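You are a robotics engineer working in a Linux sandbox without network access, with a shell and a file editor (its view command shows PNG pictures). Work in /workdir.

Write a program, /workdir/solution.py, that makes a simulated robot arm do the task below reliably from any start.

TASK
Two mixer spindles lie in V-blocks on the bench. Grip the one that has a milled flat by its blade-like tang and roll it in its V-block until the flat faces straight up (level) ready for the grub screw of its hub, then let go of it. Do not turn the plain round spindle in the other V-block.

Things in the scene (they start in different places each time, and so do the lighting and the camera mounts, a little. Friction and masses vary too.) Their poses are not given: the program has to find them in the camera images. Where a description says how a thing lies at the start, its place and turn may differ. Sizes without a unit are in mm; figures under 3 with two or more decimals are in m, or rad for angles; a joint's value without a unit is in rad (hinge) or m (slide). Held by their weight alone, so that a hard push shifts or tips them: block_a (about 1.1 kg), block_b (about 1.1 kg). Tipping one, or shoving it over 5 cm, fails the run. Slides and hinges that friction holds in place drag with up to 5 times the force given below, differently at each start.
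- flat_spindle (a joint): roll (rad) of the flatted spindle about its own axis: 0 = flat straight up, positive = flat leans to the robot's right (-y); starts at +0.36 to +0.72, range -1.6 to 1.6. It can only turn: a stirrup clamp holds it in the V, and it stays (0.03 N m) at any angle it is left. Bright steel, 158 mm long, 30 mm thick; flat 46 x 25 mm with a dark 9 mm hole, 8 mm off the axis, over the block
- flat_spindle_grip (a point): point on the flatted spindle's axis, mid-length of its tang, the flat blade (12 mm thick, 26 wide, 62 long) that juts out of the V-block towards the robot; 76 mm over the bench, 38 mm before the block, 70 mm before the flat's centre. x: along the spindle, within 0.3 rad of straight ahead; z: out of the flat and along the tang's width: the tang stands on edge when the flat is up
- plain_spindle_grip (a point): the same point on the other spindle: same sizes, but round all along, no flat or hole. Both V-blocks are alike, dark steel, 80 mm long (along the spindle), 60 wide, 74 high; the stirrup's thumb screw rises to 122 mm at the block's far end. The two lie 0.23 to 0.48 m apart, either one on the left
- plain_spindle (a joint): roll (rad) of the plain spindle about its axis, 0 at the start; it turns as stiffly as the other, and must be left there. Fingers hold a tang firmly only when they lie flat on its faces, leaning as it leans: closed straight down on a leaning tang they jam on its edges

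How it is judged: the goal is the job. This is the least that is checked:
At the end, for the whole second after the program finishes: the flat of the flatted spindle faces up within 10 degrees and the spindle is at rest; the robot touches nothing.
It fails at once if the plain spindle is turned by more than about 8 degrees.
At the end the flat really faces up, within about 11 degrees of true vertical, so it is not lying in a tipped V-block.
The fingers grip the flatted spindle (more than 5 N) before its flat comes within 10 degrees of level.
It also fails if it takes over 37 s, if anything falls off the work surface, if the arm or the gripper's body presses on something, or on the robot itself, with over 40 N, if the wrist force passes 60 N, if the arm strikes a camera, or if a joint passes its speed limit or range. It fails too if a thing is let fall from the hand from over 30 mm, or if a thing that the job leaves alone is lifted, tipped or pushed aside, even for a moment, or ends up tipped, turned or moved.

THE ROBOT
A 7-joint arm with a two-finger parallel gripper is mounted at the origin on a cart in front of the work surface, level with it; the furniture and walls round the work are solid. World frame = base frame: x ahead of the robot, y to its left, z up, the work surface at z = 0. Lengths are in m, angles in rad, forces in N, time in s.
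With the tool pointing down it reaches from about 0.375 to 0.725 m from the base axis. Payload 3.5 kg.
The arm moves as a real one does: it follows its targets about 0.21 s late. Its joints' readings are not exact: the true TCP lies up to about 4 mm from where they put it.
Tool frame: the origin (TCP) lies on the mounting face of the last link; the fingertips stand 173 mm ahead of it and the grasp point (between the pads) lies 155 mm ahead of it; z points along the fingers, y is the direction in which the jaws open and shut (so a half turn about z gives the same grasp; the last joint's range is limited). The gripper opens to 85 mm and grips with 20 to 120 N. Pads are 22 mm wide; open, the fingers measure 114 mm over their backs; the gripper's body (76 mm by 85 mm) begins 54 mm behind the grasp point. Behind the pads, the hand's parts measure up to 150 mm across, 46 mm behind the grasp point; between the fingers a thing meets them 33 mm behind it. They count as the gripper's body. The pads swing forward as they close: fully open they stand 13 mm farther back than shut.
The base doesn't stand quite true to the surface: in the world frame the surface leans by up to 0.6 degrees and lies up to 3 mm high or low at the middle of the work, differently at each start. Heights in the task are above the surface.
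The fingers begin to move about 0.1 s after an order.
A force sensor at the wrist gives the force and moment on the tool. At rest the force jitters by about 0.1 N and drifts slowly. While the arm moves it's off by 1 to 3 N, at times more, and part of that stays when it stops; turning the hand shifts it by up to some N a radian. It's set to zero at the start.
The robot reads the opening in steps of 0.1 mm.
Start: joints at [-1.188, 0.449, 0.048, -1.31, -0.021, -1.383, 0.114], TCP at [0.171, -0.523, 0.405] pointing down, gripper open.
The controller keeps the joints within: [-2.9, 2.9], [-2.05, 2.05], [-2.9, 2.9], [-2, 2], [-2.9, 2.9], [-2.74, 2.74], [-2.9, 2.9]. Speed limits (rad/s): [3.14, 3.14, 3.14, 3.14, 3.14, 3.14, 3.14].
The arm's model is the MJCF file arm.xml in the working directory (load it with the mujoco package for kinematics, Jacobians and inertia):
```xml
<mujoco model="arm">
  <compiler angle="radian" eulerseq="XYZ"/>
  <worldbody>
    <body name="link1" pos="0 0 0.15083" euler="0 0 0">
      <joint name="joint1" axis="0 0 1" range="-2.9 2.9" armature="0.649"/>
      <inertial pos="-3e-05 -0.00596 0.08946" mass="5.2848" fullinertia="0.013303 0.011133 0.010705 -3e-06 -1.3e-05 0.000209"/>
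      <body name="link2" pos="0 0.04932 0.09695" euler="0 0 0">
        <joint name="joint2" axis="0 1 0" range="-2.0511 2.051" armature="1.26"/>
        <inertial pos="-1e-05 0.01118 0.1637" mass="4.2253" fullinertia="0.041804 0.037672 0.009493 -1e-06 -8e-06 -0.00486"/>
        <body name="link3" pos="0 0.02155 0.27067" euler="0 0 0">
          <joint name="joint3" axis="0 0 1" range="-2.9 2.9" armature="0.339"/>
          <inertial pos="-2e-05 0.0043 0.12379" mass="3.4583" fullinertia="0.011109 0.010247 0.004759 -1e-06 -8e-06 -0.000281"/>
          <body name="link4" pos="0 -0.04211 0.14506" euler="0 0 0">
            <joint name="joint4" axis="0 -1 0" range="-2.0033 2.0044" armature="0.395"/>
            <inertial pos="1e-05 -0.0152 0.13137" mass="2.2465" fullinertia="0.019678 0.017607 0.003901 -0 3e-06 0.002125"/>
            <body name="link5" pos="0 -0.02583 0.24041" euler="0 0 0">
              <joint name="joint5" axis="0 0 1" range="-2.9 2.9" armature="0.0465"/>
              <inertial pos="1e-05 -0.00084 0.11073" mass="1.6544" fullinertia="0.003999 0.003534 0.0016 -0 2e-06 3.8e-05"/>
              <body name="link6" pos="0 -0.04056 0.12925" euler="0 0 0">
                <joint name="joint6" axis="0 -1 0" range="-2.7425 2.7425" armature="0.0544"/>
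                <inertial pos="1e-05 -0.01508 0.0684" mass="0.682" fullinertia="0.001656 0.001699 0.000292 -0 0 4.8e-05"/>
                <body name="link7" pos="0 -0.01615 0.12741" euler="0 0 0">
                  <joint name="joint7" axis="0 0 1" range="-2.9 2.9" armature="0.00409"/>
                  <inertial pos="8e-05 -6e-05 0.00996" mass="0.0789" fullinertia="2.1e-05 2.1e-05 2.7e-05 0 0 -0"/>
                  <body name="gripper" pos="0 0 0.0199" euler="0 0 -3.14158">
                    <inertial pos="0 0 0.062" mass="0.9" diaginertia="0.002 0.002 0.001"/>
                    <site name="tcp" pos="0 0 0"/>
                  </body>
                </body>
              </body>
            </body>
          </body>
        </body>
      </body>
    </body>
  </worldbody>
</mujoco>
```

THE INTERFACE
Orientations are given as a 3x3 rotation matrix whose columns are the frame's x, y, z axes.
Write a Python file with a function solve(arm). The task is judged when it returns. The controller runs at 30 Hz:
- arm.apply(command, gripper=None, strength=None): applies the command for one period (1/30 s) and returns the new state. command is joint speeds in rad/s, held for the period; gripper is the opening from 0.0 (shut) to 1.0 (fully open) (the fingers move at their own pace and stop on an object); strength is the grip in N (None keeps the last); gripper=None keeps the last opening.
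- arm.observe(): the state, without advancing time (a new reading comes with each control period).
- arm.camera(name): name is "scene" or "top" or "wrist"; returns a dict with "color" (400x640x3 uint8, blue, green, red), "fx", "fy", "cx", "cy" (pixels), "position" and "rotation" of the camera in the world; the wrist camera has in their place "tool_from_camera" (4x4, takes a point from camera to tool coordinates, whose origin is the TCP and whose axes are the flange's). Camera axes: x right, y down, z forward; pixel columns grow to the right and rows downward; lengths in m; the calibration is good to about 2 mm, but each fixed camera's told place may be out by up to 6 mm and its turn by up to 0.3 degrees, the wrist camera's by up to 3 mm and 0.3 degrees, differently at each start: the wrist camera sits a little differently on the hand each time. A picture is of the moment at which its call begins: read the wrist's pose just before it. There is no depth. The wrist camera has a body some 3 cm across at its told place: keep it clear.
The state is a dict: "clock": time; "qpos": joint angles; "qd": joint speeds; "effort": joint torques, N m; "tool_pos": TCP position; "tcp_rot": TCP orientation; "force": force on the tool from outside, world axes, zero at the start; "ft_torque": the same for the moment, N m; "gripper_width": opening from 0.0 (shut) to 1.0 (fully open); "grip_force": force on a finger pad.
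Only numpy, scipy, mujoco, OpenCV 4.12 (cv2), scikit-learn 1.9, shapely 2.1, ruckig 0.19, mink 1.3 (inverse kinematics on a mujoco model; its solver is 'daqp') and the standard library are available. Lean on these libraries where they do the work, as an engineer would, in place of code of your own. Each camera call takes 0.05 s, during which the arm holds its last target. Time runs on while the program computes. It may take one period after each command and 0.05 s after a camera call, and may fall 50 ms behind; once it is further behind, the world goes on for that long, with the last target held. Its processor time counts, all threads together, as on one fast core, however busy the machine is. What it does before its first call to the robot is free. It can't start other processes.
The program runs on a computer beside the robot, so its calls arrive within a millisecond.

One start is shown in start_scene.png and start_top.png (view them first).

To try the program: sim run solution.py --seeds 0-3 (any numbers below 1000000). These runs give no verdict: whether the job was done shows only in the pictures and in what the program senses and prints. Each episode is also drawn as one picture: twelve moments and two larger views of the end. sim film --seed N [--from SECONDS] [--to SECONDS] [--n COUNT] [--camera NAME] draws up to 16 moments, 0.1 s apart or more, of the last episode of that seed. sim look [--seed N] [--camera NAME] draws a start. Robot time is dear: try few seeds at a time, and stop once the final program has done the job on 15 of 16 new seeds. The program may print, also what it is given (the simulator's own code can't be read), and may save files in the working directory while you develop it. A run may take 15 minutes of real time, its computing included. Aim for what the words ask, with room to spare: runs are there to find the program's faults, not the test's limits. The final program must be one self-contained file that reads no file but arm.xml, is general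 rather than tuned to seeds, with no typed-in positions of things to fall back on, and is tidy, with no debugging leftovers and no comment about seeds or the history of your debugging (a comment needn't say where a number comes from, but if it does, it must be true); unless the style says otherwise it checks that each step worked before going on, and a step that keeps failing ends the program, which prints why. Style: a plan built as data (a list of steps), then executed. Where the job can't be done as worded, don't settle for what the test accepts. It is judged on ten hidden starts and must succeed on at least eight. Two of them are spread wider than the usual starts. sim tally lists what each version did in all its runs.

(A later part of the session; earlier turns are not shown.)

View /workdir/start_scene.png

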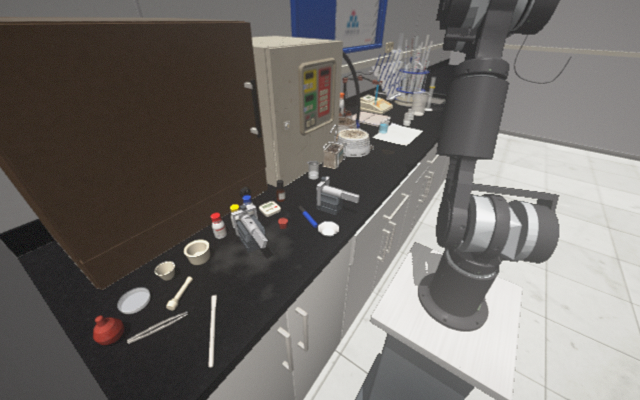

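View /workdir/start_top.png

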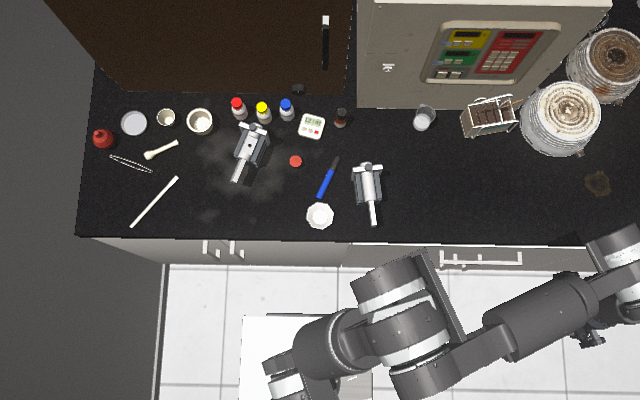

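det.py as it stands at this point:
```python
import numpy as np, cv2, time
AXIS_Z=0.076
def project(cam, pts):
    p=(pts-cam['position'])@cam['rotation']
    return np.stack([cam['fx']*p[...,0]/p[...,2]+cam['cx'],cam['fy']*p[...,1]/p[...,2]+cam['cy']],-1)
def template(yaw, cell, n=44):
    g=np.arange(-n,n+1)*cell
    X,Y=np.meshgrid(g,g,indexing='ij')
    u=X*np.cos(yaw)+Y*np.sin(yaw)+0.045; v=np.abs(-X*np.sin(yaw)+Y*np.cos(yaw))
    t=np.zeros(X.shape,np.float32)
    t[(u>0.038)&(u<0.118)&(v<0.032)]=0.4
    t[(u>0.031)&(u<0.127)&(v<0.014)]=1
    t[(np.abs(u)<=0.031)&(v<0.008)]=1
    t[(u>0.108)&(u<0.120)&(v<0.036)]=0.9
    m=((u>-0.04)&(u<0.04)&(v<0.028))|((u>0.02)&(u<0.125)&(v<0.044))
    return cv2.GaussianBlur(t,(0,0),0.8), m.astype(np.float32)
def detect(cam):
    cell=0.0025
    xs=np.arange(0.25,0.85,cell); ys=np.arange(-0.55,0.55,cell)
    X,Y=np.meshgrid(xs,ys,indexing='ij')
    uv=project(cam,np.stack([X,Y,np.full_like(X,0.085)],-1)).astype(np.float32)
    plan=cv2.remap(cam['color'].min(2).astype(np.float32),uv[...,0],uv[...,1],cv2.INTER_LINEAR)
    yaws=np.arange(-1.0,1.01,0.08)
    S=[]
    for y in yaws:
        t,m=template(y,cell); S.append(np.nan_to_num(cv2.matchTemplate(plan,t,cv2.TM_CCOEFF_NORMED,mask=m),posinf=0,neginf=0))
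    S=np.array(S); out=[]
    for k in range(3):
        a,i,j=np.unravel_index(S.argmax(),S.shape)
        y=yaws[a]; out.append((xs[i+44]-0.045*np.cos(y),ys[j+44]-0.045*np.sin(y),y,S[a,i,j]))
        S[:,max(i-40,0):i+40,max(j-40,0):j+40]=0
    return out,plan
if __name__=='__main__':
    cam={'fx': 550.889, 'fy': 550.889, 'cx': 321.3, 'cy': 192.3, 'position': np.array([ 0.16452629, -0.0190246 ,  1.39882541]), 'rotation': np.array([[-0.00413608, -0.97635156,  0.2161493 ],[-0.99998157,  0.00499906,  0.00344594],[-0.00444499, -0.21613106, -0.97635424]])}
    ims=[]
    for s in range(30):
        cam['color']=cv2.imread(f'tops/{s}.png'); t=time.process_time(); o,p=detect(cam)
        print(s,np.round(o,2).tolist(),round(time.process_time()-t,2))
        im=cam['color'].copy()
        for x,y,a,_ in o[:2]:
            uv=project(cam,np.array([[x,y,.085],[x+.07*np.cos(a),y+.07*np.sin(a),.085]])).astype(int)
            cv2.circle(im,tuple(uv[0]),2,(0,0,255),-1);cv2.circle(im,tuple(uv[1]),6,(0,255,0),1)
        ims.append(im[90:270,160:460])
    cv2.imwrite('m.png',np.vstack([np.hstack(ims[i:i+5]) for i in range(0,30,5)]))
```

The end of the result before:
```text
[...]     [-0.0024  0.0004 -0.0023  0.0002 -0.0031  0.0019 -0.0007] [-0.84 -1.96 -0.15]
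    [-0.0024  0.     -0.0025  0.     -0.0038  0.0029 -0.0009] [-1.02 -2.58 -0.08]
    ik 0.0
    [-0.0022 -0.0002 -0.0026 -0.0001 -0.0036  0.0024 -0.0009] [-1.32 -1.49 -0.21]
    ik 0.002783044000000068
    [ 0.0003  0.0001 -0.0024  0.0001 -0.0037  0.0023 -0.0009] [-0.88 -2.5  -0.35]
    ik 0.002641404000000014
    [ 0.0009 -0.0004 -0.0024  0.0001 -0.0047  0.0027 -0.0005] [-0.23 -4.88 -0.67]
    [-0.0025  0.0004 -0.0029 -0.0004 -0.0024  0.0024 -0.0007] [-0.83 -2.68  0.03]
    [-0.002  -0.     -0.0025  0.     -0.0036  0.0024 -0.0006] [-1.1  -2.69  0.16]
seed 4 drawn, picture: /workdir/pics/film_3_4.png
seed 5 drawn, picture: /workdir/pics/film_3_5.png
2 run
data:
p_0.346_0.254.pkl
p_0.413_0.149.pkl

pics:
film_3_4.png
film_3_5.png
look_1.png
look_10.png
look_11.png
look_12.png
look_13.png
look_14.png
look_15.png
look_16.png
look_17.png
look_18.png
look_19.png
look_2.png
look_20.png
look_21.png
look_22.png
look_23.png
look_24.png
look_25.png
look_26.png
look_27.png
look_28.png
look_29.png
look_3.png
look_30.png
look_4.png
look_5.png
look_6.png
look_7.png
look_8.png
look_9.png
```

```bash
cd /workdir; python3 -c "
import pickle,glob,cv2,numpy as np
r=[]
for f in sorted(glob.glob('data/p_*')):
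    top,v,log=pickle.load(open(f,'rb'))
    r.append(np.hstack([x[1]['color'] for x in v[:3]])); r.append(np.hstack([x[1]['color'] for x in v[4:7]]))
cv2.imwrite('m.png',np.vstack(r))
cv2.imwrite('z.png',cv2.resize(np.hstack([x[1]['color'][:,220:440] for x in v[:3]]),None,fx=3,fy=3,interpolation=cv2.INTER_CUBIC))"
```

View /workdir/m.png

View /workdir/z.png

View /workdir/pics/film_3_5.png

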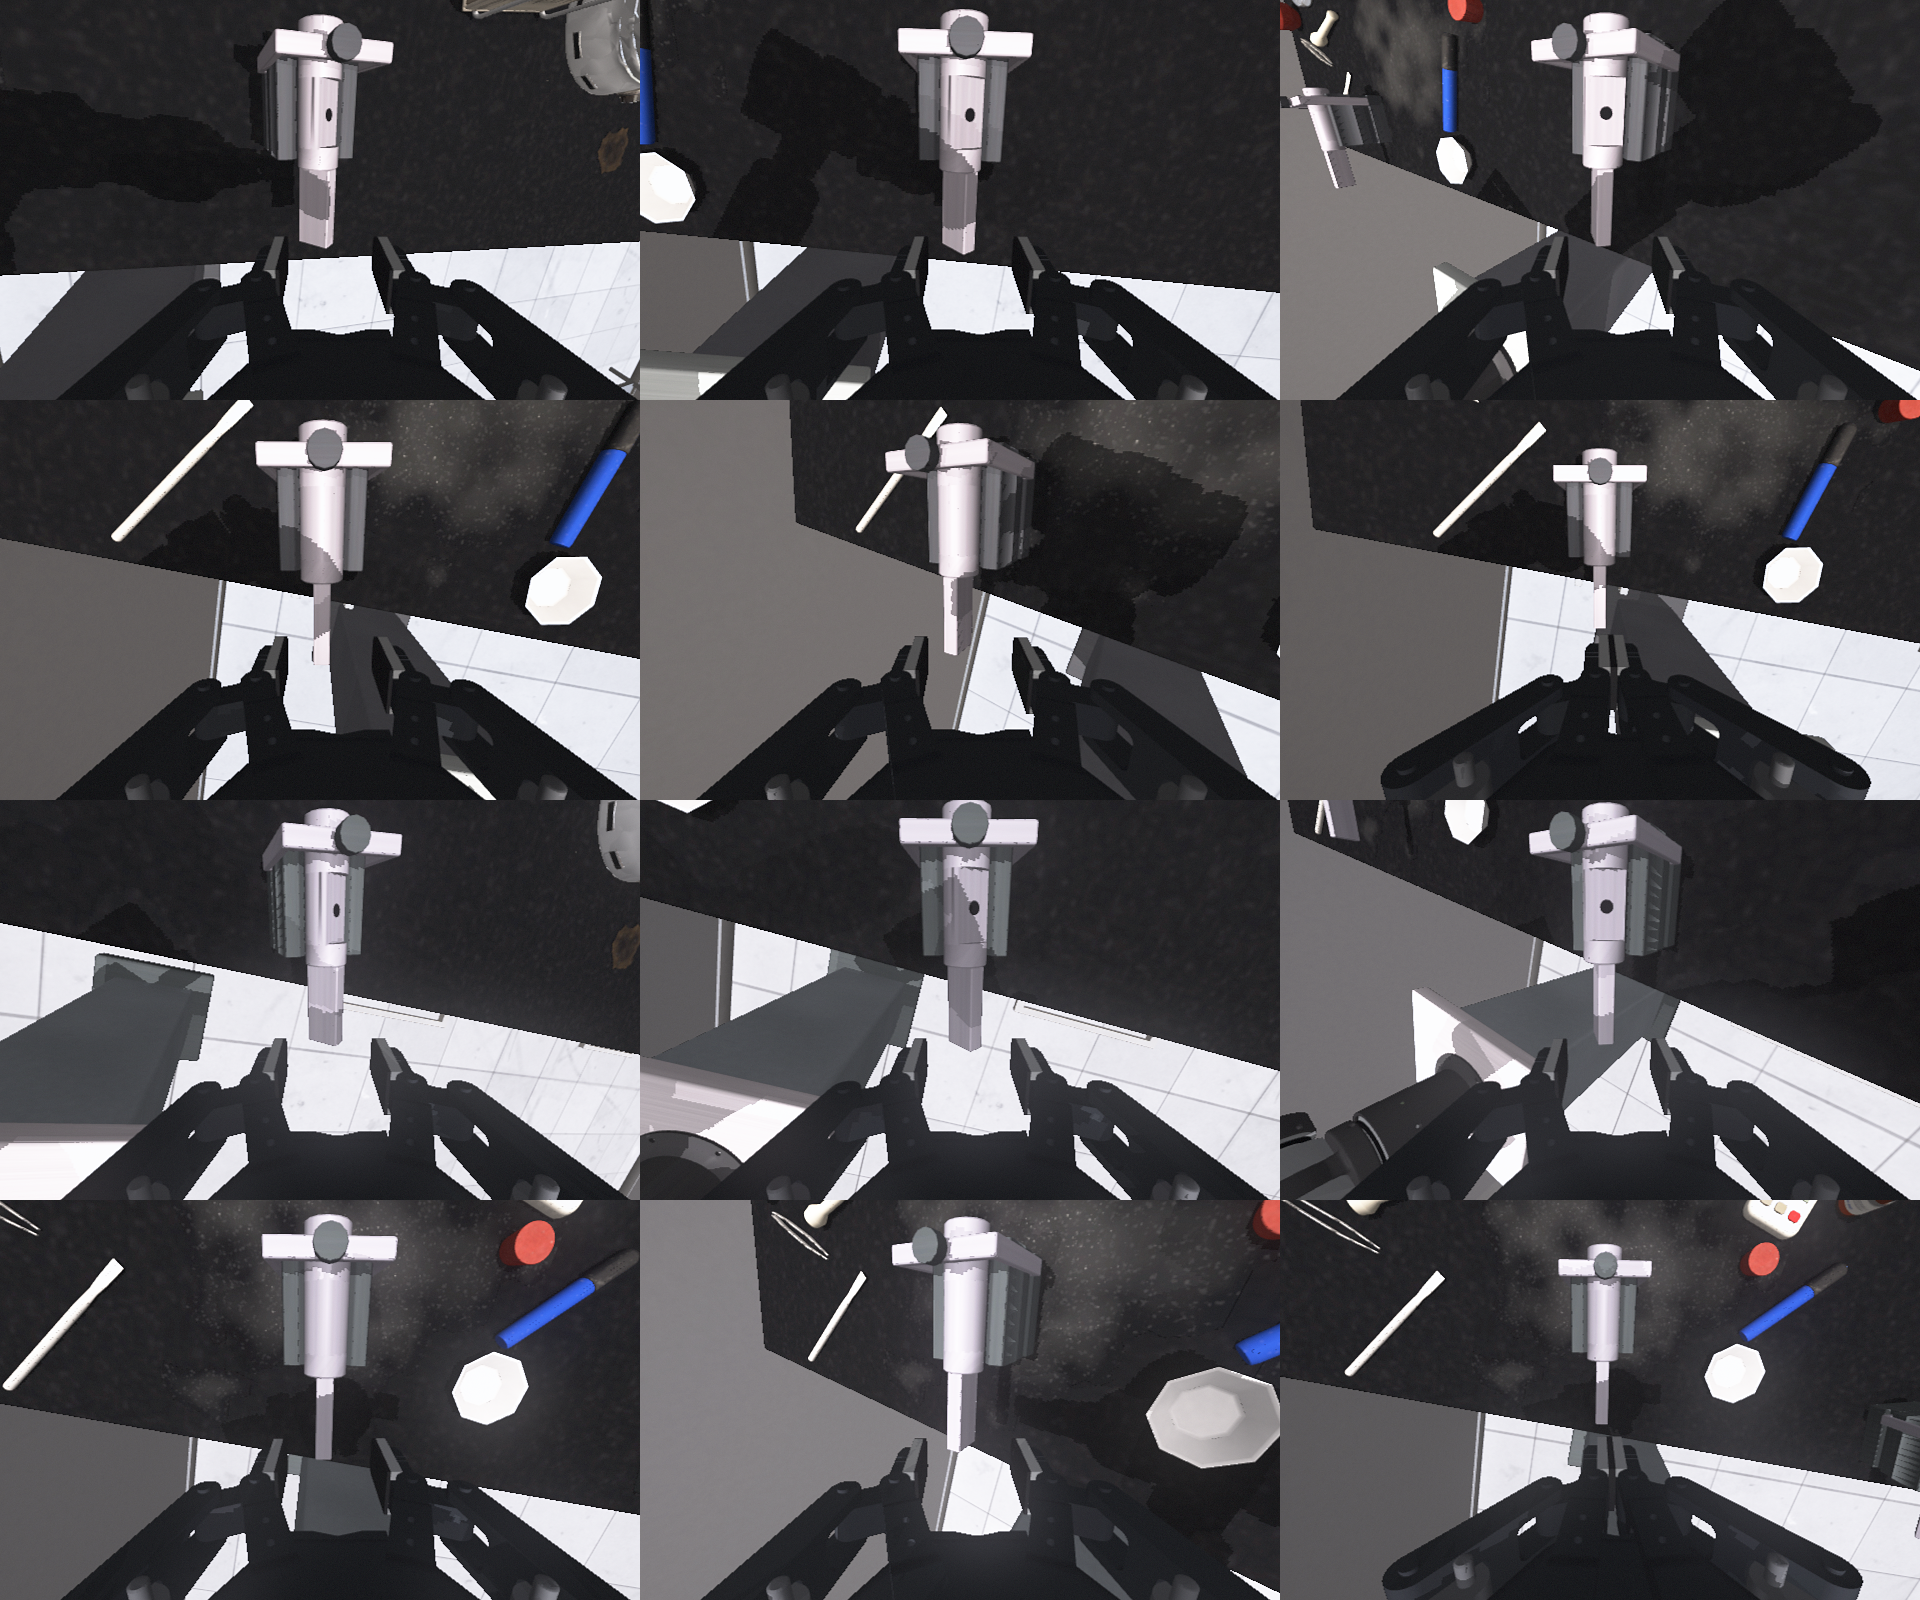

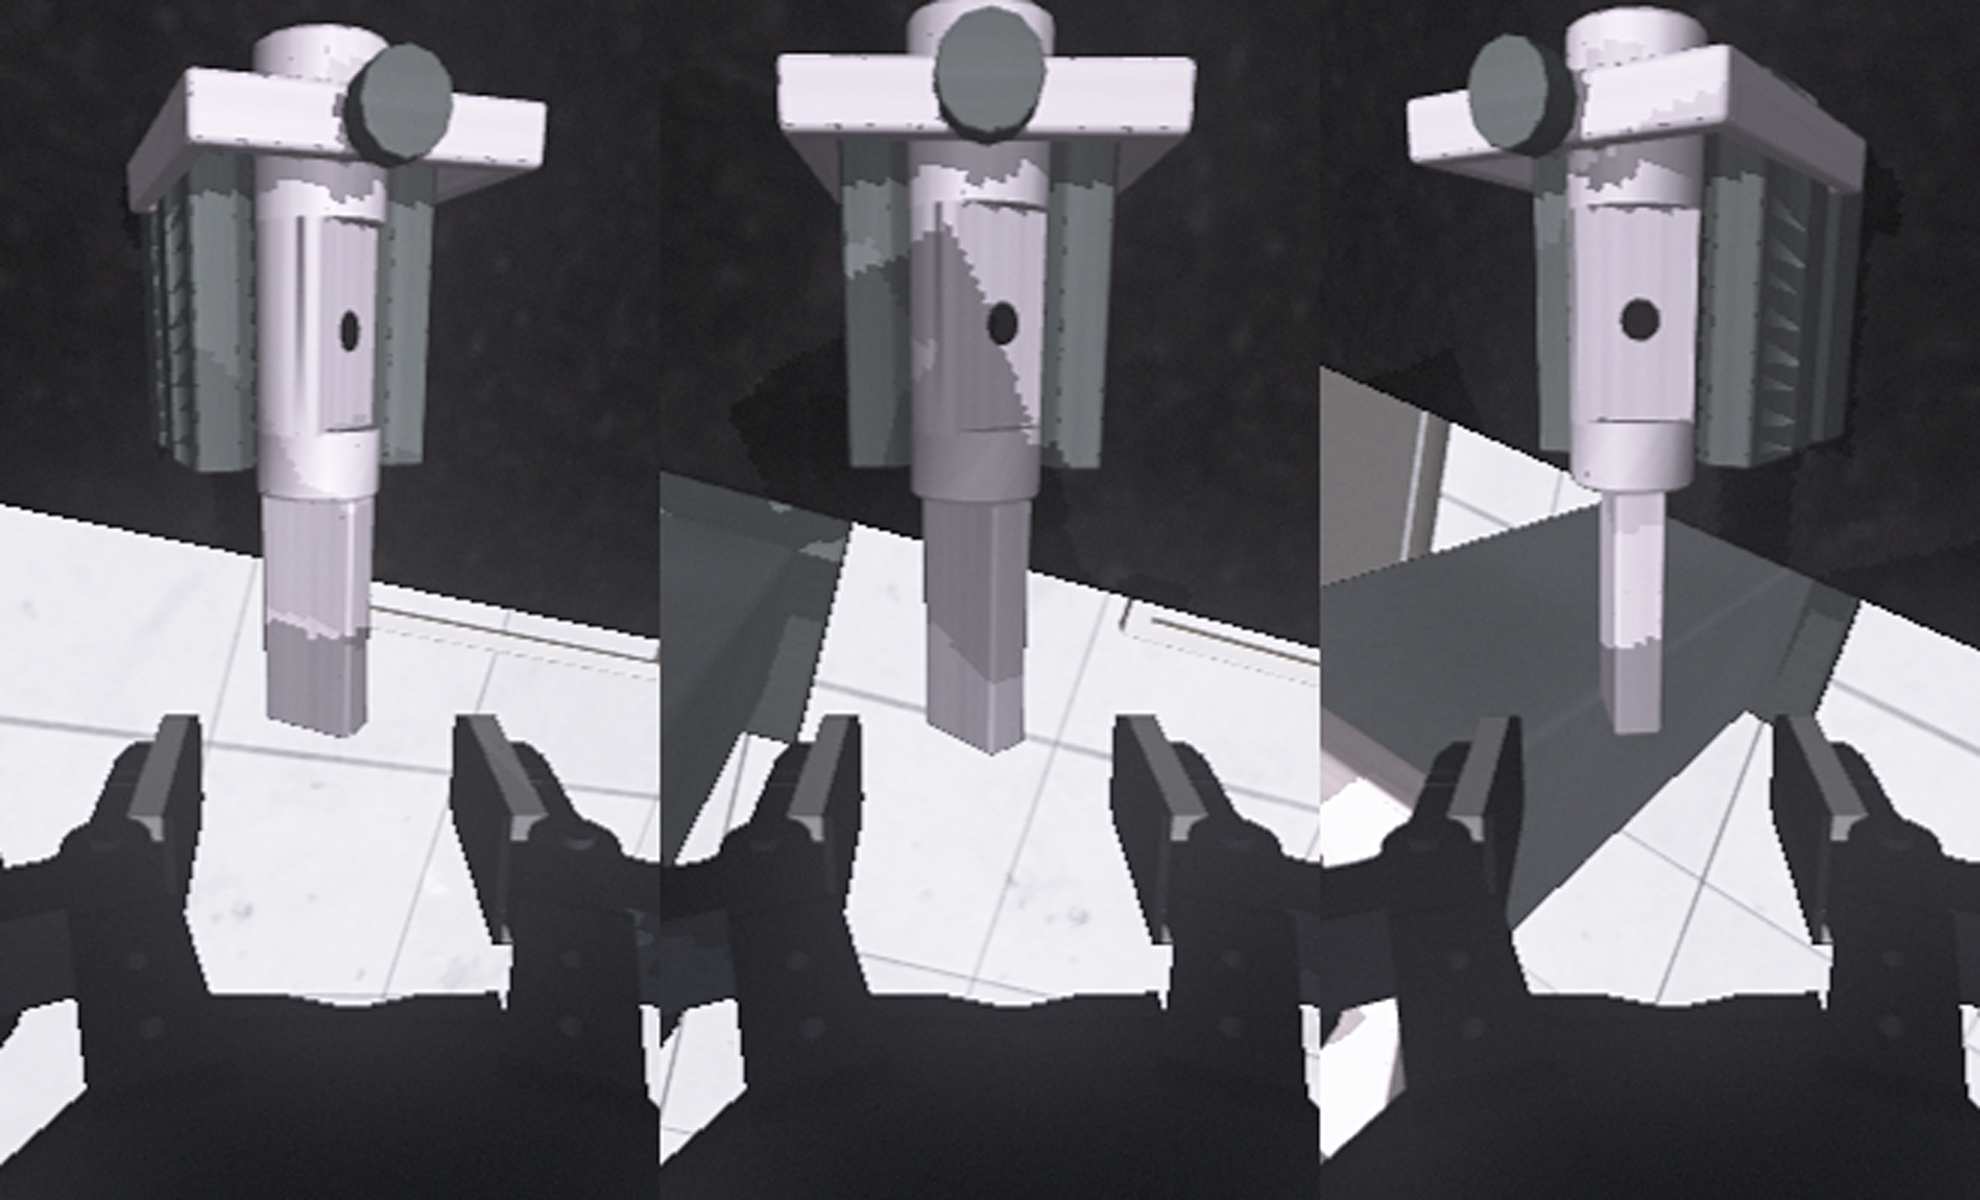

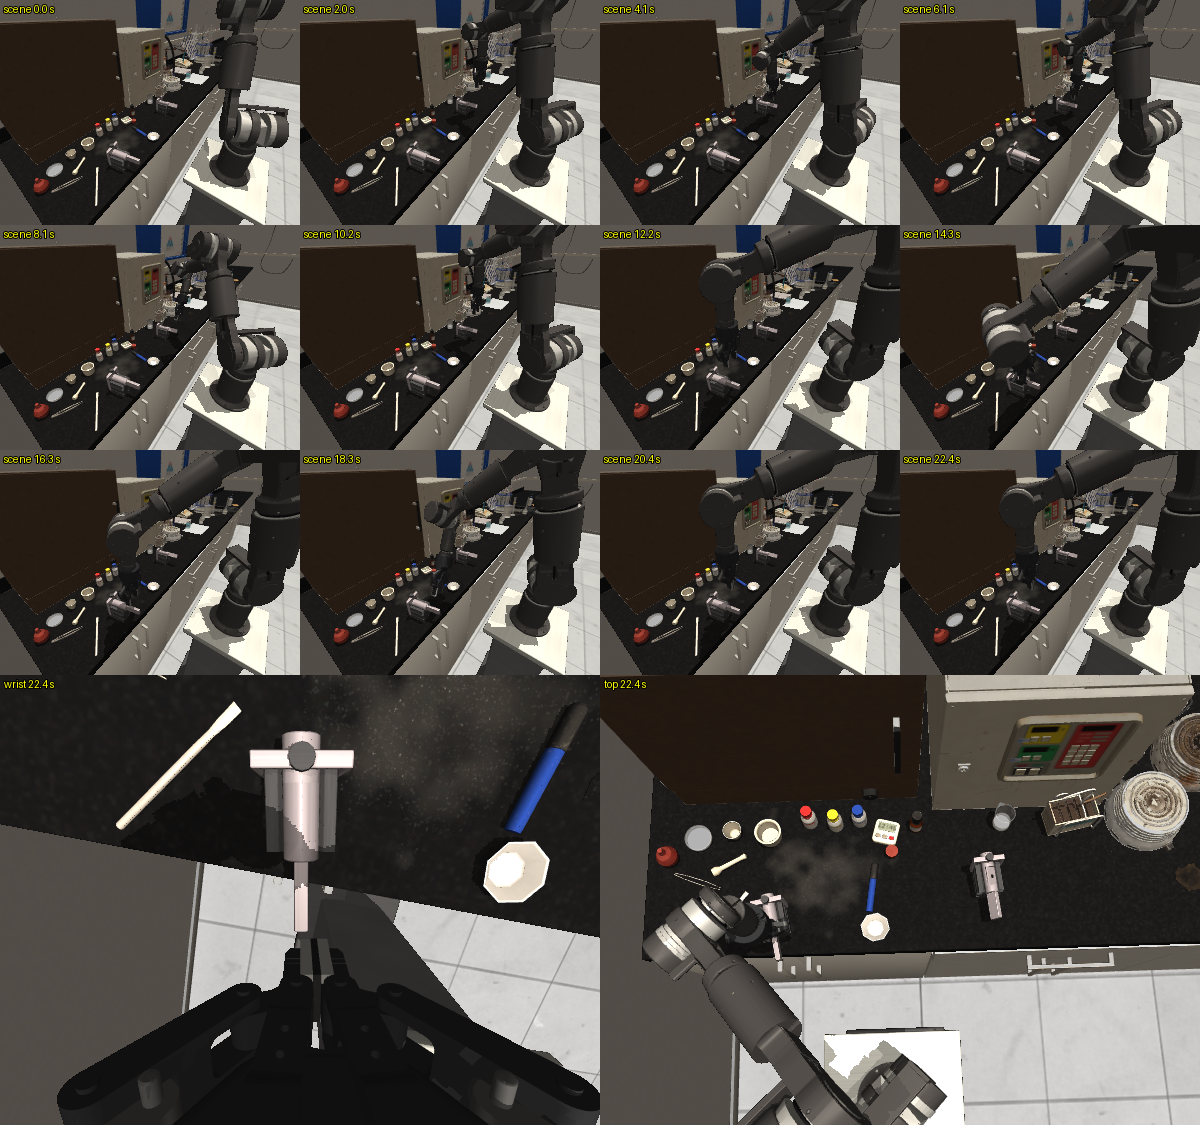

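```bash
cd /workdir; (for s in $(seq 30 109); do p=$(sim look --seed $s --camera top | awk '{print $2}'); mv $p tops/$s.png; done) 
cat > vis.py <<'E'
import numpy as np, cv2
from scipy.ndimage import map_coordinates
from scipy.optimize import least_squares
from scipy.spatial.transform import Rotation
from det import project
AXIS_HEIGHT=0.076
TANG=np.array([0.031,0.006,0.013]); RADIUS=0.015; HOLE=np.array([0.070,0,0.008]); HOLE_RADIUS=0.0045
def axes(yaw, roll, pitch=0.0):
    return Rotation.from_euler("ZXY",[yaw,roll,pitch]).as_matrix()
def to_world(pose, pts): return pose[:3]+pts@axes(*pose[3:]).T
def find_hole(view, pose, reach):
    centre=to_world(pose,HOLE)
    scale=view['fx']/((centre-view['position'])@view['rotation'][:,2])
    radius=HOLE_RADIUS*scale
    grey=cv2.cvtColor(view['color'],cv2.COLOR_BGR2GRAY)
    size=2*int(1.5*radius)+1
    around=cv2.morphologyEx(grey,cv2.MORPH_CLOSE,cv2.getStructuringElement(cv2.MORPH_ELLIPSE,(size,size)))
    dark=(grey<0.6*around).astype(np.uint8)
    _,_,stats,centres=cv2.connectedComponentsWithStats(dark,connectivity=4)
    w,h,area=stats[:,2:].T
    miss=np.linalg.norm(centres-project(view,centre),axis=1)
    ok=(miss<reach*scale)&(area>0.3*np.pi*radius**2)&(np.maximum(w,h)<3*radius)&(area>0.6*w*h)
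    return centres[ok][miss[ok].argmin()] if ok.any() else None
def outline(view, pose):
    eye=(view['position']-pose[:3])@axes(*pose[3:])
    pts=[];dirs=[]
    def line(a,b,n):
        pts.append(np.linspace(a,b,n)); dirs.append(np.tile(np.subtract(b,a)/np.linalg.norm(np.subtract(b,a)),(n,1)))
    corners=TANG[1:]*np.array([[1,1],[1,-1],[-1,-1],[-1,1]])
    rays=corners-eye[1:]
    bearing=np.arctan2(rays[:,0],-rays[:,1])
    for c in corners[[bearing.argmin(),bearing.argmax()]]:
        line([-0.028,*c],[0.026,*c],20)
    line([-TANG[0],-0.004,TANG[2]],[-TANG[0],0.004,TANG[2]],6)
    toward=np.arctan2(eye[1],eye[2]); spread=np.arccos(RADIUS/np.hypot(*eye[1:]))
    for a in (toward-spread,toward+spread):
        c=RADIUS*np.array([np.sin(a),np.cos(a)])
        line([0.033,*c],[0.045,*c],6)
        if c[1]<HOLE[2]: line([0.049,*c],[0.092,*c],14)
    a=np.linspace(0,2*np.pi,16,endpoint=False)
    pts.append(HOLE+HOLE_RADIUS*np.c_[np.cos(a),np.sin(a),0*a]); dirs.append(np.c_[-np.sin(a),np.cos(a),0*a])
    return np.vstack(pts),np.vstack(dirs)
def contrast(view, pose, offsets):
    pts,dirs=outline(view,pose)
    uv=project(view,to_world(pose,pts))
    t=project(view,to_world(pose,pts+1e-3*dirs))-uv
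    n=np.c_[-t[:,1],t[:,0]]/np.linalg.norm(t,axis=1)[:,None]
    at=uv[:,None]+offsets[:,None]*n[:,None]
    def shade(p): return map_coordinates(view['shade'],[p[...,1],p[...,0]],order=1,mode='nearest')
    return pts,uv,n,np.abs(shade(at+0.7*n[:,None])-shade(at-0.7*n[:,None]))
def fit(views, guess, rolls, yaws):
    for v in views: v['shade']=cv2.GaussianBlur(np.sqrt(v['color'].mean(2,dtype=np.float32)),(0,0),0.7)
    holes=[find_hole(v,guess,0.02) for v in views]
    if any(h is None for h in holes): return None
    start=to_world(guess,HOLE)
    hole=least_squares(lambda p:np.r_[np.ravel([project(v,p)-h for v,h in zip(views,holes)]),100*(p-start)],start).x
    tries=[np.r_[hole-axes(y,r)@HOLE,y,r] for y in yaws for r in rolls]
    pose=max(tries,key=lambda p:sum(np.minimum(contrast(v,p,np.array([-1.,0,1]))[3].max(1),1.5).mean() for v in views))
    for reach in (3,2,1.5,1.5):
        offsets=np.arange(-reach,reach+.01,0.1); matches=[]
        for v in views:
            pts,uv,n,c=contrast(v,pose,offsets)
            best=c.argmax(1); ok=(c.max(1)>0.3)&(best>0)&(best<len(offsets)-1)
            matches.append((v,pts[ok],(uv+offsets[best,None]*n)[ok],n[ok],ok.mean()))
        r=least_squares(lambda p:np.concatenate([((project(v,to_world(p,pts))-uv)*n).sum(1) for v,pts,uv,n,_ in matches]),pose,loss='soft_l1',f_scale=0.4,x_scale=[1,1,1,20,100])
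        pose=r.x
    return pose,np.sqrt(np.mean(r.fun**2)),[m[4] for m in matches]
def wrist_view(st,c):
    T=c['tool_from_camera']; return dict(c,position=st['tool_pos']+st['tcp_rot']@T[:3,3],rotation=st['tcp_rot']@T[:3,:3])
def draw(v,pose):
    im=cv2.resize(v['color'],None,fx=4,fy=4,interpolation=cv2.INTER_CUBIC)
    for u in project(v,to_world(pose,outline(v,pose)[0])): cv2.circle(im,tuple(np.round((u+.5)*4-.5).astype(int)),1,(0,0,255),-1)
    return im[200:1100,1120:1480]
if __name__=='__main__':
    import pickle,glob,time
    np.set_printoptions(precision=4,suppress=True,linewidth=150)
    ims=[]
    for f in sorted(glob.glob('data/p_*')):
        top,V,log=pickle.load(open(f,'rb'))
        vs=[wrist_view(s,c) for s,c,_ in V]; x,y,a=V[0][2]; g=np.array([x,y,.076,a,.54]); print(g)
        for idx in ([0],[1],[2],[1,2],[0,2],[0,1,2]):
            t=time.process_time(); r=fit([vs[i] for i in idx],g,np.arange(.2,.95,.12),a+np.arange(-.12,.121,.02)); print(idx,r,time.process_time()-t)
        ims+=[draw(v,r[0]) for v in vs[:3]]
        x,y,a=V[3][2]; print([find_hole(v,np.array([x,y,.076,a,.54]),.02) for v in vs[3:6]])
    cv2.imwrite('m.png',np.hstack(ims))
E
python3 vis.py
cat > dist.py <<'E'
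from det import *
import pickle,glob
cam=pickle.load(open(sorted(glob.glob('data/p_*'))[0],'rb'))[0]
def holeness(cam,x,y,a):
    g=cv2.cvtColor(cam['color'],cv2.COLOR_BGR2GRAY)
    c=np.array([x+.07*np.cos(a),y+.07*np.sin(a),.084]); u,v=np.round(project(cam,c)).astype(int)
    p=g.astype(np.float32)
    ring=np.min([np.roll(p,(dy,dx),(0,1)) for dy,dx in ((4,0),(-4,0),(0,3),(0,-3))],0)
    return (ring-cv2.blur(p,(2,2)))[v-4:v+5,u-4:u+5].max()
for s in range(110):
    cam['color']=cv2.imread(f'tops/{s}.png'); o,_=detect(cam)
    h=[holeness(cam,*c[:3]) for c in o[:2]]; f=o[np.argmax(h)]; p=o[np.argmin(h)]
    print(s,np.round(f,2),np.round(p,2),'third %.2f'%o[2][3],'hole',np.round(sorted(h)),'dy %.2f'%(f[1]-p[1]))
E
python3 dist.py
```

View /workdir/m.png

```text
[ 0.4253 -0.2504  0.076   0.12    0.54  ]
[0] (array([ 0.4298, -0.2494,  0.067 ,  0.0904,  0.7257]), np.float64(0.25727912916816065), [np.float64(1.0)]) 0.05565305300000001
[1] (array([ 0.4302, -0.2472,  0.0637,  0.0914,  0.7469]), np.float64(0.30426542101339077), [np.float64(0.9318181818181818)]) 0.04851789700000009
[2] (array([ 0.4303, -0.2438,  0.0673,  0.0954,  0.7382]), np.float64(0.28702756480494673), [np.float64(1.0)]) 0.05002022499999992
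[1, 2] (array([ 0.4306, -0.2469,  0.0725,  0.0884,  0.7027]), np.float64(0.602539629577828), [np.float64(0.9090909090909091), np.float64(0.8725490196078431)]) 0.09416336299999983
[0, 2] (array([ 0.4307, -0.2473,  0.0732,  0.088 ,  0.707 ]), np.float64(0.6382132603481951), [np.float64(0.9090909090909091), np.float64(0.8627450980392157)]) 0.09478299000000012
[0, 1, 2] (array([ 0.4306, -0.2471,  0.073 ,  0.0862,  0.6941]), np.float64(0.6470618608243291), [np.float64(0.9204545454545454), np.float64(0.8977272727272727), np.float64(0.8235294117647058)]) 0.13707873900000012
[None, None, None]
[ 0.3343 -0.2599  0.076   0.28    0.54  ]
[0] (array([ 0.3439, -0.2611,  0.072 ,  0.2736,  0.6473]), np.float64(0.4646668367453455), [np.float64(1.0)]) 0.0534960149999999
[1] (array([ 0.3441, -0.2587,  0.0729,  0.2755,  0.6455]), np.float64(0.3918420064795984), [np.float64(1.0)]) 0.04972214099999994
[2] (array([ 0.3435, -0.2552,  0.0736,  0.2757,  0.7014]), np.float64(0.31778313064792213), [np.float64(0.9411764705882353)]) 0.05151397000000002
[1, 2] (array([ 0.3441, -0.258 ,  0.0786,  0.2675,  0.667 ]), np.float64(0.5618269826661091), [np.float64(0.8068181818181818), np.float64(0.7745098039215687)]) 0.09261154699999996
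[0, 2] (array([ 0.3442, -0.2581,  0.0789,  0.2678,  0.674 ]), np.float64(0.670102814362456), [np.float64(0.7159090909090909), np.float64(0.7745098039215687)]) 0.09169325699999997
[0, 1, 2] (array([ 0.344 , -0.2581,  0.0787,  0.2662,  0.6607]), np.float64(0.661834111392066), [np.float64(0.7840909090909091), np.float64(0.8068181818181818), np.float64(0.7450980392156863)]) 0.13910789099999987
[None, None, None]
0 [ 0.51  0.18 -0.36  0.87] [ 0.39 -0.15  0.04  0.89] third 0.60 hole [-20. 186.] dy 0.33
1 [ 0.41 -0.22  0.6   0.86] [ 0.47  0.16 -0.12  0.87] third 0.58 hole [-19. 177.] dy -0.38
2 [ 0.4   0.26 -0.04  0.84] [ 0.46 -0.06  0.12  0.89] third 0.59 hole [-31. 142.] dy 0.32
3 [ 0.42 -0.12 -0.28  0.87] [ 0.5   0.14 -0.68  0.88] third 0.59 hole [ -2. 167.] dy -0.26
4 [ 0.33 -0.26  0.28  0.74] [0.4  0.16 0.2  0.89] third 0.58 hole [-18. 120.] dy -0.42
5 [ 0.43 -0.25  0.12  0.8 ] [0.35 0.25 0.2  0.83] third 0.56 hole [-21. 119.] dy -0.50
6 [ 0.39  0.26 -0.2   0.81] [ 0.47 -0.1  -0.04  0.9 ] third 0.58 hole [-18. 190.] dy 0.36
7 [ 0.45 -0.14 -0.68  0.85] [0.39 0.3  0.04 0.85] third 0.57 hole [-18. 186.] dy -0.44
8 [0.39 0.25 0.28 0.88] [ 0.38 -0.2  -0.28  0.89] third 0.58 hole [ -4. 200.] dy 0.46
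9 [ 0.5  -0.22 -0.36  0.83] [0.45 0.14 0.2  0.87] third 0.55 hole [-18. 164.] dy -0.36
10 [ 0.38  0.25 -0.04  0.87] [ 0.4  -0.19  0.12  0.9 ] third 0.59 hole [-24. 152.] dy 0.44
11 [ 0.39  0.23 -0.44  0.84] [ 0.4  -0.15 -0.68  0.89] third 0.58 hole [ 26. 146.] dy 0.38
12 [ 0.47 -0.11  0.28  0.82] [ 0.52  0.2  -0.76  0.88] third 0.57 hole [ 11. 150.] dy -0.32
13 [ 0.45 -0.09  0.36  0.81] [ 0.38  0.3  -0.28  0.84] third 0.59 hole [ -1. 151.] dy -0.39
14 [0.46 0.11 0.04 0.84] [ 0.34 -0.23 -0.2   0.86] third 0.59 hole [-22. 172.] dy 0.34
15 [ 0.49  0.16 -0.2   0.84] [ 0.37 -0.24 -0.52  0.88] third 0.58 hole [ 44. 197.] dy 0.40
16 [ 0.45 -0.34 -0.12  0.77] [ 0.44  0.07 -0.12  0.88] third 0.57 hole [-13. 122.] dy -0.41
17 [0.49 0.11 0.28 0.81] [ 0.52 -0.22 -0.12  0.83] third 0.55 hole [-30. 145.] dy 0.33
18 [ 0.42 -0.15 -0.28  0.87] [ 0.35  0.3  -0.04  0.73] third 0.59 hole [ -3. 177.] dy -0.45
19 [ 0.44 -0.14 -0.2   0.84] [ 0.45  0.12 -0.04  0.88] third 0.58 hole [-25. 115.] dy -0.26
20 [ 0.5  -0.2   0.2   0.81] [0.44 0.19 0.04 0.86] third 0.60 hole [ -6. 196.] dy -0.39
21 [ 0.44  0.25 -0.28  0.85] [ 0.41 -0.14 -0.68  0.89] third 0.56 hole [ 32. 160.] dy 0.40
22 [ 0.43 -0.07  0.2   0.86] [0.47 0.09 0.36 0.9 ] third 0.59 hole [ -8. 200.] dy -0.15
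23 [0.39 0.24 0.12 0.83] [ 0.45 -0.05 -0.36  0.91] third 0.60 hole [-22. 128.] dy 0.29
24 [ 0.49 -0.21  0.12  0.79] [ 0.45  0.26 -0.04  0.88] third 0.56 hole [ -8. 138.] dy -0.47
25 [ 0.49  0.16 -0.12  0.84] [ 0.43 -0.2   0.36  0.87] third 0.61 hole [ -9. 108.] dy 0.35
26 [0.49 0.16 0.44 0.86] [ 0.44 -0.16 -0.68  0.91] third 0.58 hole [ -0. 163.] dy 0.32
27 [ 0.44 -0.02 -0.28  0.85] [ 0.49  0.08 -0.04  0.87] third 0.58 hole [-15. 184.] dy -0.10
28 [ 0.37  0.24 -0.44  0.86] [ 0.46 -0.31  0.36  0.88] third 0.56 hole [  1. 174.] dy 0.55
29 [ 0.37  0.19 -0.36  0.89] [ 0.46 -0.14  0.2   0.91] third 0.59 hole [-17. 202.] dy 0.33
30 [ 0.48  0.2  -0.04  0.84] [ 0.48 -0.23 -0.12  0.85] third 0.55 hole [-28. 202.] dy 0.43
31 [ 0.51 -0.2   0.44  0.81] [0.49 0.16 0.04 0.84] third 0.62 hole [ -8. 182.] dy -0.36
32 [ 0.54 -0.21  0.2   0.82] [ 0.38  0.22 -0.2   0.89] third 0.56 hole [-13. 163.] dy -0.43
33 [ 0.33 -0.25 -0.2   0.84] [0.39 0.18 0.12 0.9 ] third 0.59 hole [-10. 200.] dy -0.43
34 [ 0.46  0.22 -0.12  0.82] [ 0.49 -0.22  0.36  0.86] third 0.56 hole [-27. 144.] dy 0.44
35 [ 0.44  0.12 -0.12  0.83] [ 0.51 -0.23  0.28  0.88] third 0.55 hole [-25. 116.] dy 0.35
36 [ 0.49  0.1  -0.2   0.85] [ 0.37 -0.22 -0.04  0.88] third 0.56 hole [-12. 171.] dy 0.32
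37 [ 0.4  -0.1   0.52  0.86] [ 0.39  0.17 -0.28  0.9 ] third 0.58 hole [-14. 177.] dy -0.27
38 [0.46 0.15 0.12 0.85] [ 0.34 -0.32 -0.28  0.88] third 0.57 hole [ -6. 172.] dy 0.47
39 [ 0.39 -0.19 -0.44  0.87] [ 0.48  0.11 -0.52  0.9 ] third 0.59 hole [ -2. 192.] dy -0.30
40 [ 0.39 -0.17 -0.44  0.84] [ 0.49  0.17 -0.36  0.86] third 0.57 hole [ 15. 144.] dy -0.34
41 [0.43 0.23 0.6  0.83] [ 0.38 -0.23 -0.28  0.9 ] third 0.56 hole [ -8. 150.] dy 0.46
42 [ 0.43  0.17 -0.2   0.85] [ 0.44 -0.16  0.36  0.86] third 0.57 hole [-26. 159.] dy 0.33
43 [ 0.45  0.12 -0.04  0.87] [ 0.42 -0.2  -0.36  0.89] third 0.58 hole [-22. 179.] dy 0.32
44 [ 0.41 -0.26 -0.2   0.83] [0.49 0.05 0.28 0.89] third 0.56 hole [-14. 153.] dy -0.30
45 [ 0.4   0.11 -0.28  0.84] [ 0.43 -0.19 -0.36  0.87] third 0.56 hole [  2. 130.] dy 0.31
46 [ 0.42  0.2  -0.12  0.88] [ 0.39 -0.23  0.12  0.9 ] third 0.59 hole [-22. 192.] dy 0.42
47 [ 0.43  0.13 -0.84  0.9 ] [ 0.51 -0.22  0.04  0.86] third 0.56 hole [ -5. 188.] dy 0.35
48 [0.41 0.14 0.28 0.87] [ 0.43 -0.2   0.2   0.89] third 0.56 hole [-23. 176.] dy 0.34
49 [0.36 0.24 0.36 0.78] [ 0.53 -0.26  0.6   0.88] third 0.55 hole [  6. 176.] dy 0.50
50 [0.44 0.11 0.28 0.85] [ 0.41 -0.11  0.04  0.9 ] third 0.60 hole [-16. 173.] dy 0.23
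51 [ 0.51 -0.09 -0.28  0.86] [0.49 0.13 0.12 0.86] third 0.58 hole [-21. 179.] dy -0.22
52 [ 0.4   0.22 -0.04  0.86] [ 0.42 -0.18  0.2   0.9 ] third 0.61 hole [-15. 123.] dy 0.40
53 [ 0.37 -0.26 -0.44  0.83] [ 0.51  0.2  -0.04  0.87] third 0.58 hole [-24. 164.] dy -0.46
54 [ 0.34 -0.27 -0.52  0.74] [ 0.47  0.16 -0.12  0.88] third 0.57 hole [-16. 133.] dy -0.42
55 [ 0.42 -0.13 -0.2   0.83] [ 0.45  0.14 -0.2   0.86] third 0.56 hole [-10. 150.] dy -0.27
56 [0.4  0.12 0.2  0.87] [ 0.42 -0.15  0.36  0.89] third 0.58 hole [-19. 195.] dy 0.28
57 [ 0.44  0.09 -0.2   0.88] [ 0.4  -0.2  -0.12  0.89] third 0.59 hole [-19. 159.] dy 0.29
58 [ 0.43 -0.28 -0.44  0.81] [ 0.42  0.19 -0.6   0.89] third 0.59 hole [-3. 66.] dy -0.48
59 [ 0.47 -0.24 -0.44  0.82] [0.39 0.14 0.12 0.87] third 0.57 hole [-17. 124.] dy -0.39
60 [ 0.45 -0.29 -0.36  0.82] [0.51 0.18 0.68 0.85] third 0.55 hole [ -8. 140.] dy -0.48
61 [ 0.45 -0.05  0.12  0.83] [0.46 0.2  0.52 0.86] third 0.58 hole [ 12. 170.] dy -0.25
62 [0.44 0.17 0.04 0.89] [ 0.45 -0.25  0.36  0.9 ] third 0.59 hole [ -7. 222.] dy 0.42
63 [ 0.35 -0.35  0.12  0.76] [0.43 0.22 0.04 0.86] third 0.58 hole [-29.  82.] dy -0.57
64 [ 0.42 -0.14 -0.12  0.88] [ 0.37  0.25 -0.04  0.84] third 0.58 hole [-10. 204.] dy -0.40
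65 [ 0.45 -0.06 -0.12  0.89] [ 0.4   0.28 -0.52  0.88] third 0.60 hole [-15. 182.] dy -0.35
66 [ 0.43 -0.11  0.52  0.81] [0.42 0.23 0.04 0.89] third 0.58 hole [-15. 121.] dy -0.34
67 [ 0.41 -0.24 -0.12  0.76] [ 0.48  0.04 -0.36  0.88] third 0.58 hole [20. 82.] dy -0.28
68 [0.47 0.22 0.28 0.84] [ 0.44 -0.23 -0.44  0.88] third 0.54 hole [-12. 187.] dy 0.45
69 [0.4  0.18 0.44 0.86] [ 0.44 -0.04  0.28  0.9 ] third 0.58 hole [-24. 152.] dy 0.22
70 [ 0.47  0.19 -0.12  0.87] [ 0.46 -0.12 -0.6   0.89] third 0.60 hole [ 13. 134.] dy 0.30
71 [0.44 0.22 0.52 0.88] [ 0.42 -0.24 -0.2   0.87] third 0.54 hole [-22. 180.] dy 0.46
72 [ 0.44 -0.22  0.12  0.82] [0.42 0.22 0.12 0.88] third 0.58 hole [-10. 109.] dy -0.44
73 [ 0.33 -0.27  0.44  0.69] [0.4  0.27 0.28 0.87] third 0.57 hole [-18. 148.] dy -0.54
74 [ 0.44 -0.18 -0.2   0.82] [ 0.44  0.14 -0.04  0.88] third 0.60 hole [-11. 154.] dy -0.33
75 [0.4  0.22 0.68 0.84] [ 0.43 -0.16  0.28  0.88] third 0.56 hole [-36. 186.] dy 0.39
76 [0.47 0.19 0.44 0.83] [ 0.5  -0.15  0.36  0.88] third 0.59 hole [-8. 54.] dy 0.34
77 [ 0.4  -0.2  -0.36  0.85] [ 0.48  0.13 -0.84  0.88] third 0.64 hole [  8. 196.] dy -0.33
78 [ 0.36 -0.25  0.04  0.84] [0.48 0.16 0.36 0.84] third 0.57 hole [-19. 164.] dy -0.42
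79 [ 0.44 -0.09 -0.44  0.86] [0.46 0.24 0.28 0.87] third 0.59 hole [ -4. 156.] dy -0.33
80 [ 0.42  0.07 -0.12  0.87] [ 0.35 -0.27  0.44  0.89] third 0.58 hole [ 12. 169.] dy 0.34
81 [ 0.35 -0.27 -0.6   0.79] [ 0.45  0.15 -0.6   0.88] third 0.59 hole [ 20. 140.] dy -0.42
82 [ 0.42 -0.1   0.12  0.88] [0.4  0.22 0.2  0.9 ] third 0.58 hole [-10. 191.] dy -0.33
83 [ 0.51  0.13 -0.36  0.84] [ 0.45 -0.18  0.28  0.87] third 0.57 hole [ -3. 168.] dy 0.31
84 [ 0.5   0.18 -0.12  0.82] [ 0.38 -0.16 -0.44  0.88] third 0.59 hole [ 12. 134.] dy 0.34
85 [ 0.45 -0.15 -0.04  0.83] [ 0.45  0.08 -0.36  0.87] third 0.57 hole [  1. 133.] dy -0.23
86 [ 0.53  0.22 -0.44  0.86] [ 0.48 -0.14 -0.44  0.87] third 0.59 hole [-24. 157.] dy 0.36
87 [ 0.48 -0.21  0.04  0.81] [ 0.43  0.13 -0.04  0.89] third 0.55 hole [-10.  99.] dy -0.35
88 [ 0.39 -0.13 -0.2   0.86] [ 0.39  0.26 -0.2   0.87] third 0.57 hole [-16. 178.] dy -0.38
89 [ 0.41 -0.15 -0.28  0.88] [ 0.49  0.18 -0.12  0.88] third 0.59 hole [-22. 183.] dy -0.33
90 [ 0.43  0.11 -0.04  0.86] [ 0.47 -0.14  0.28  0.84] third 0.60 hole [ 11. 178.] dy 0.24
91 [0.39 0.22 0.12 0.86] [ 0.52 -0.19  0.52  0.89] third 0.59 hole [  9. 199.] dy 0.41
92 [ 0.44 -0.17 -0.44  0.89] [ 0.45  0.21 -0.28  0.88] third 0.58 hole [  6. 186.] dy -0.39
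93 [ 0.36 -0.31 -0.36  0.88] [ 0.4   0.25 -0.12  0.9 ] third 0.58 hole [-12. 197.] dy -0.56
94 [ 0.44  0.21 -0.04  0.88] [ 0.37 -0.2  -0.2   0.73] third 0.58 hole [3. 9.] dy 0.41
95 [ 0.39 -0.22 -0.12  0.84] [0.45 0.24 0.2  0.86] third 0.59 hole [-12. 180.] dy -0.46
96 [0.5  0.11 0.04 0.78] [ 0.4  -0.14  0.04  0.87] third 0.57 hole [-18. 126.] dy 0.25
97 [ 0.43 -0.12 -0.44  0.82] [0.46 0.14 0.44 0.87] third 0.59 hole [ -5. 105.] dy -0.26
98 [ 0.41 -0.26 -0.6   0.88] [ 0.39  0.18 -0.36  0.89] third 0.57 hole [ 27. 208.] dy -0.45
99 [ 0.5  -0.17  0.28  0.81] [0.44 0.1  0.28 0.88] third 0.57 hole [-22. 136.] dy -0.27
100 [0.4  0.15 0.2  0.82] [ 0.43 -0.05  0.52  0.85] third 0.57 hole [  7. 152.] dy 0.20
101 [ 0.49 -0.15  0.04  0.86] [ 0.42  0.08 -0.44  0.88] third 0.57 hole [ 20. 184.] dy -0.24
102 [0.45 0.17 0.2  0.84] [ 0.36 -0.28 -0.6   0.87] third 0.58 hole [-10. 154.] dy 0.45
103 [ 0.42 -0.19  0.04  0.85] [ 0.45  0.12 -0.2   0.88] third 0.58 hole [-11. 184.] dy -0.31
104 [ 0.45  0.25 -0.28  0.84] [ 0.42 -0.12  0.2   0.88] third 0.58 hole [-27. 162.] dy 0.38
105 [0.42 0.15 0.12 0.86] [ 0.47 -0.16  0.04  0.86] third 0.57 hole [-34. 175.] dy 0.31
106 [ 0.42 -0.16 -0.2   0.86] [ 0.46  0.2  -0.36  0.88] third 0.60 hole [ -2. 136.] dy -0.36
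107 [0.41 0.19 0.52 0.84] [ 0.37 -0.16  0.36  0.91] third 0.58 hole [-12. 170.] dy 0.36
108 [ 0.45  0.26 -0.12  0.84] [ 0.45 -0.19  0.36  0.87] third 0.58 hole [-10. 166.] dy 0.45
109 [0.37 0.2  0.04 0.85] [ 0.42 -0.04 -0.12  0.88] third 0.58 hole [-24. 176.] dy 0.24
```

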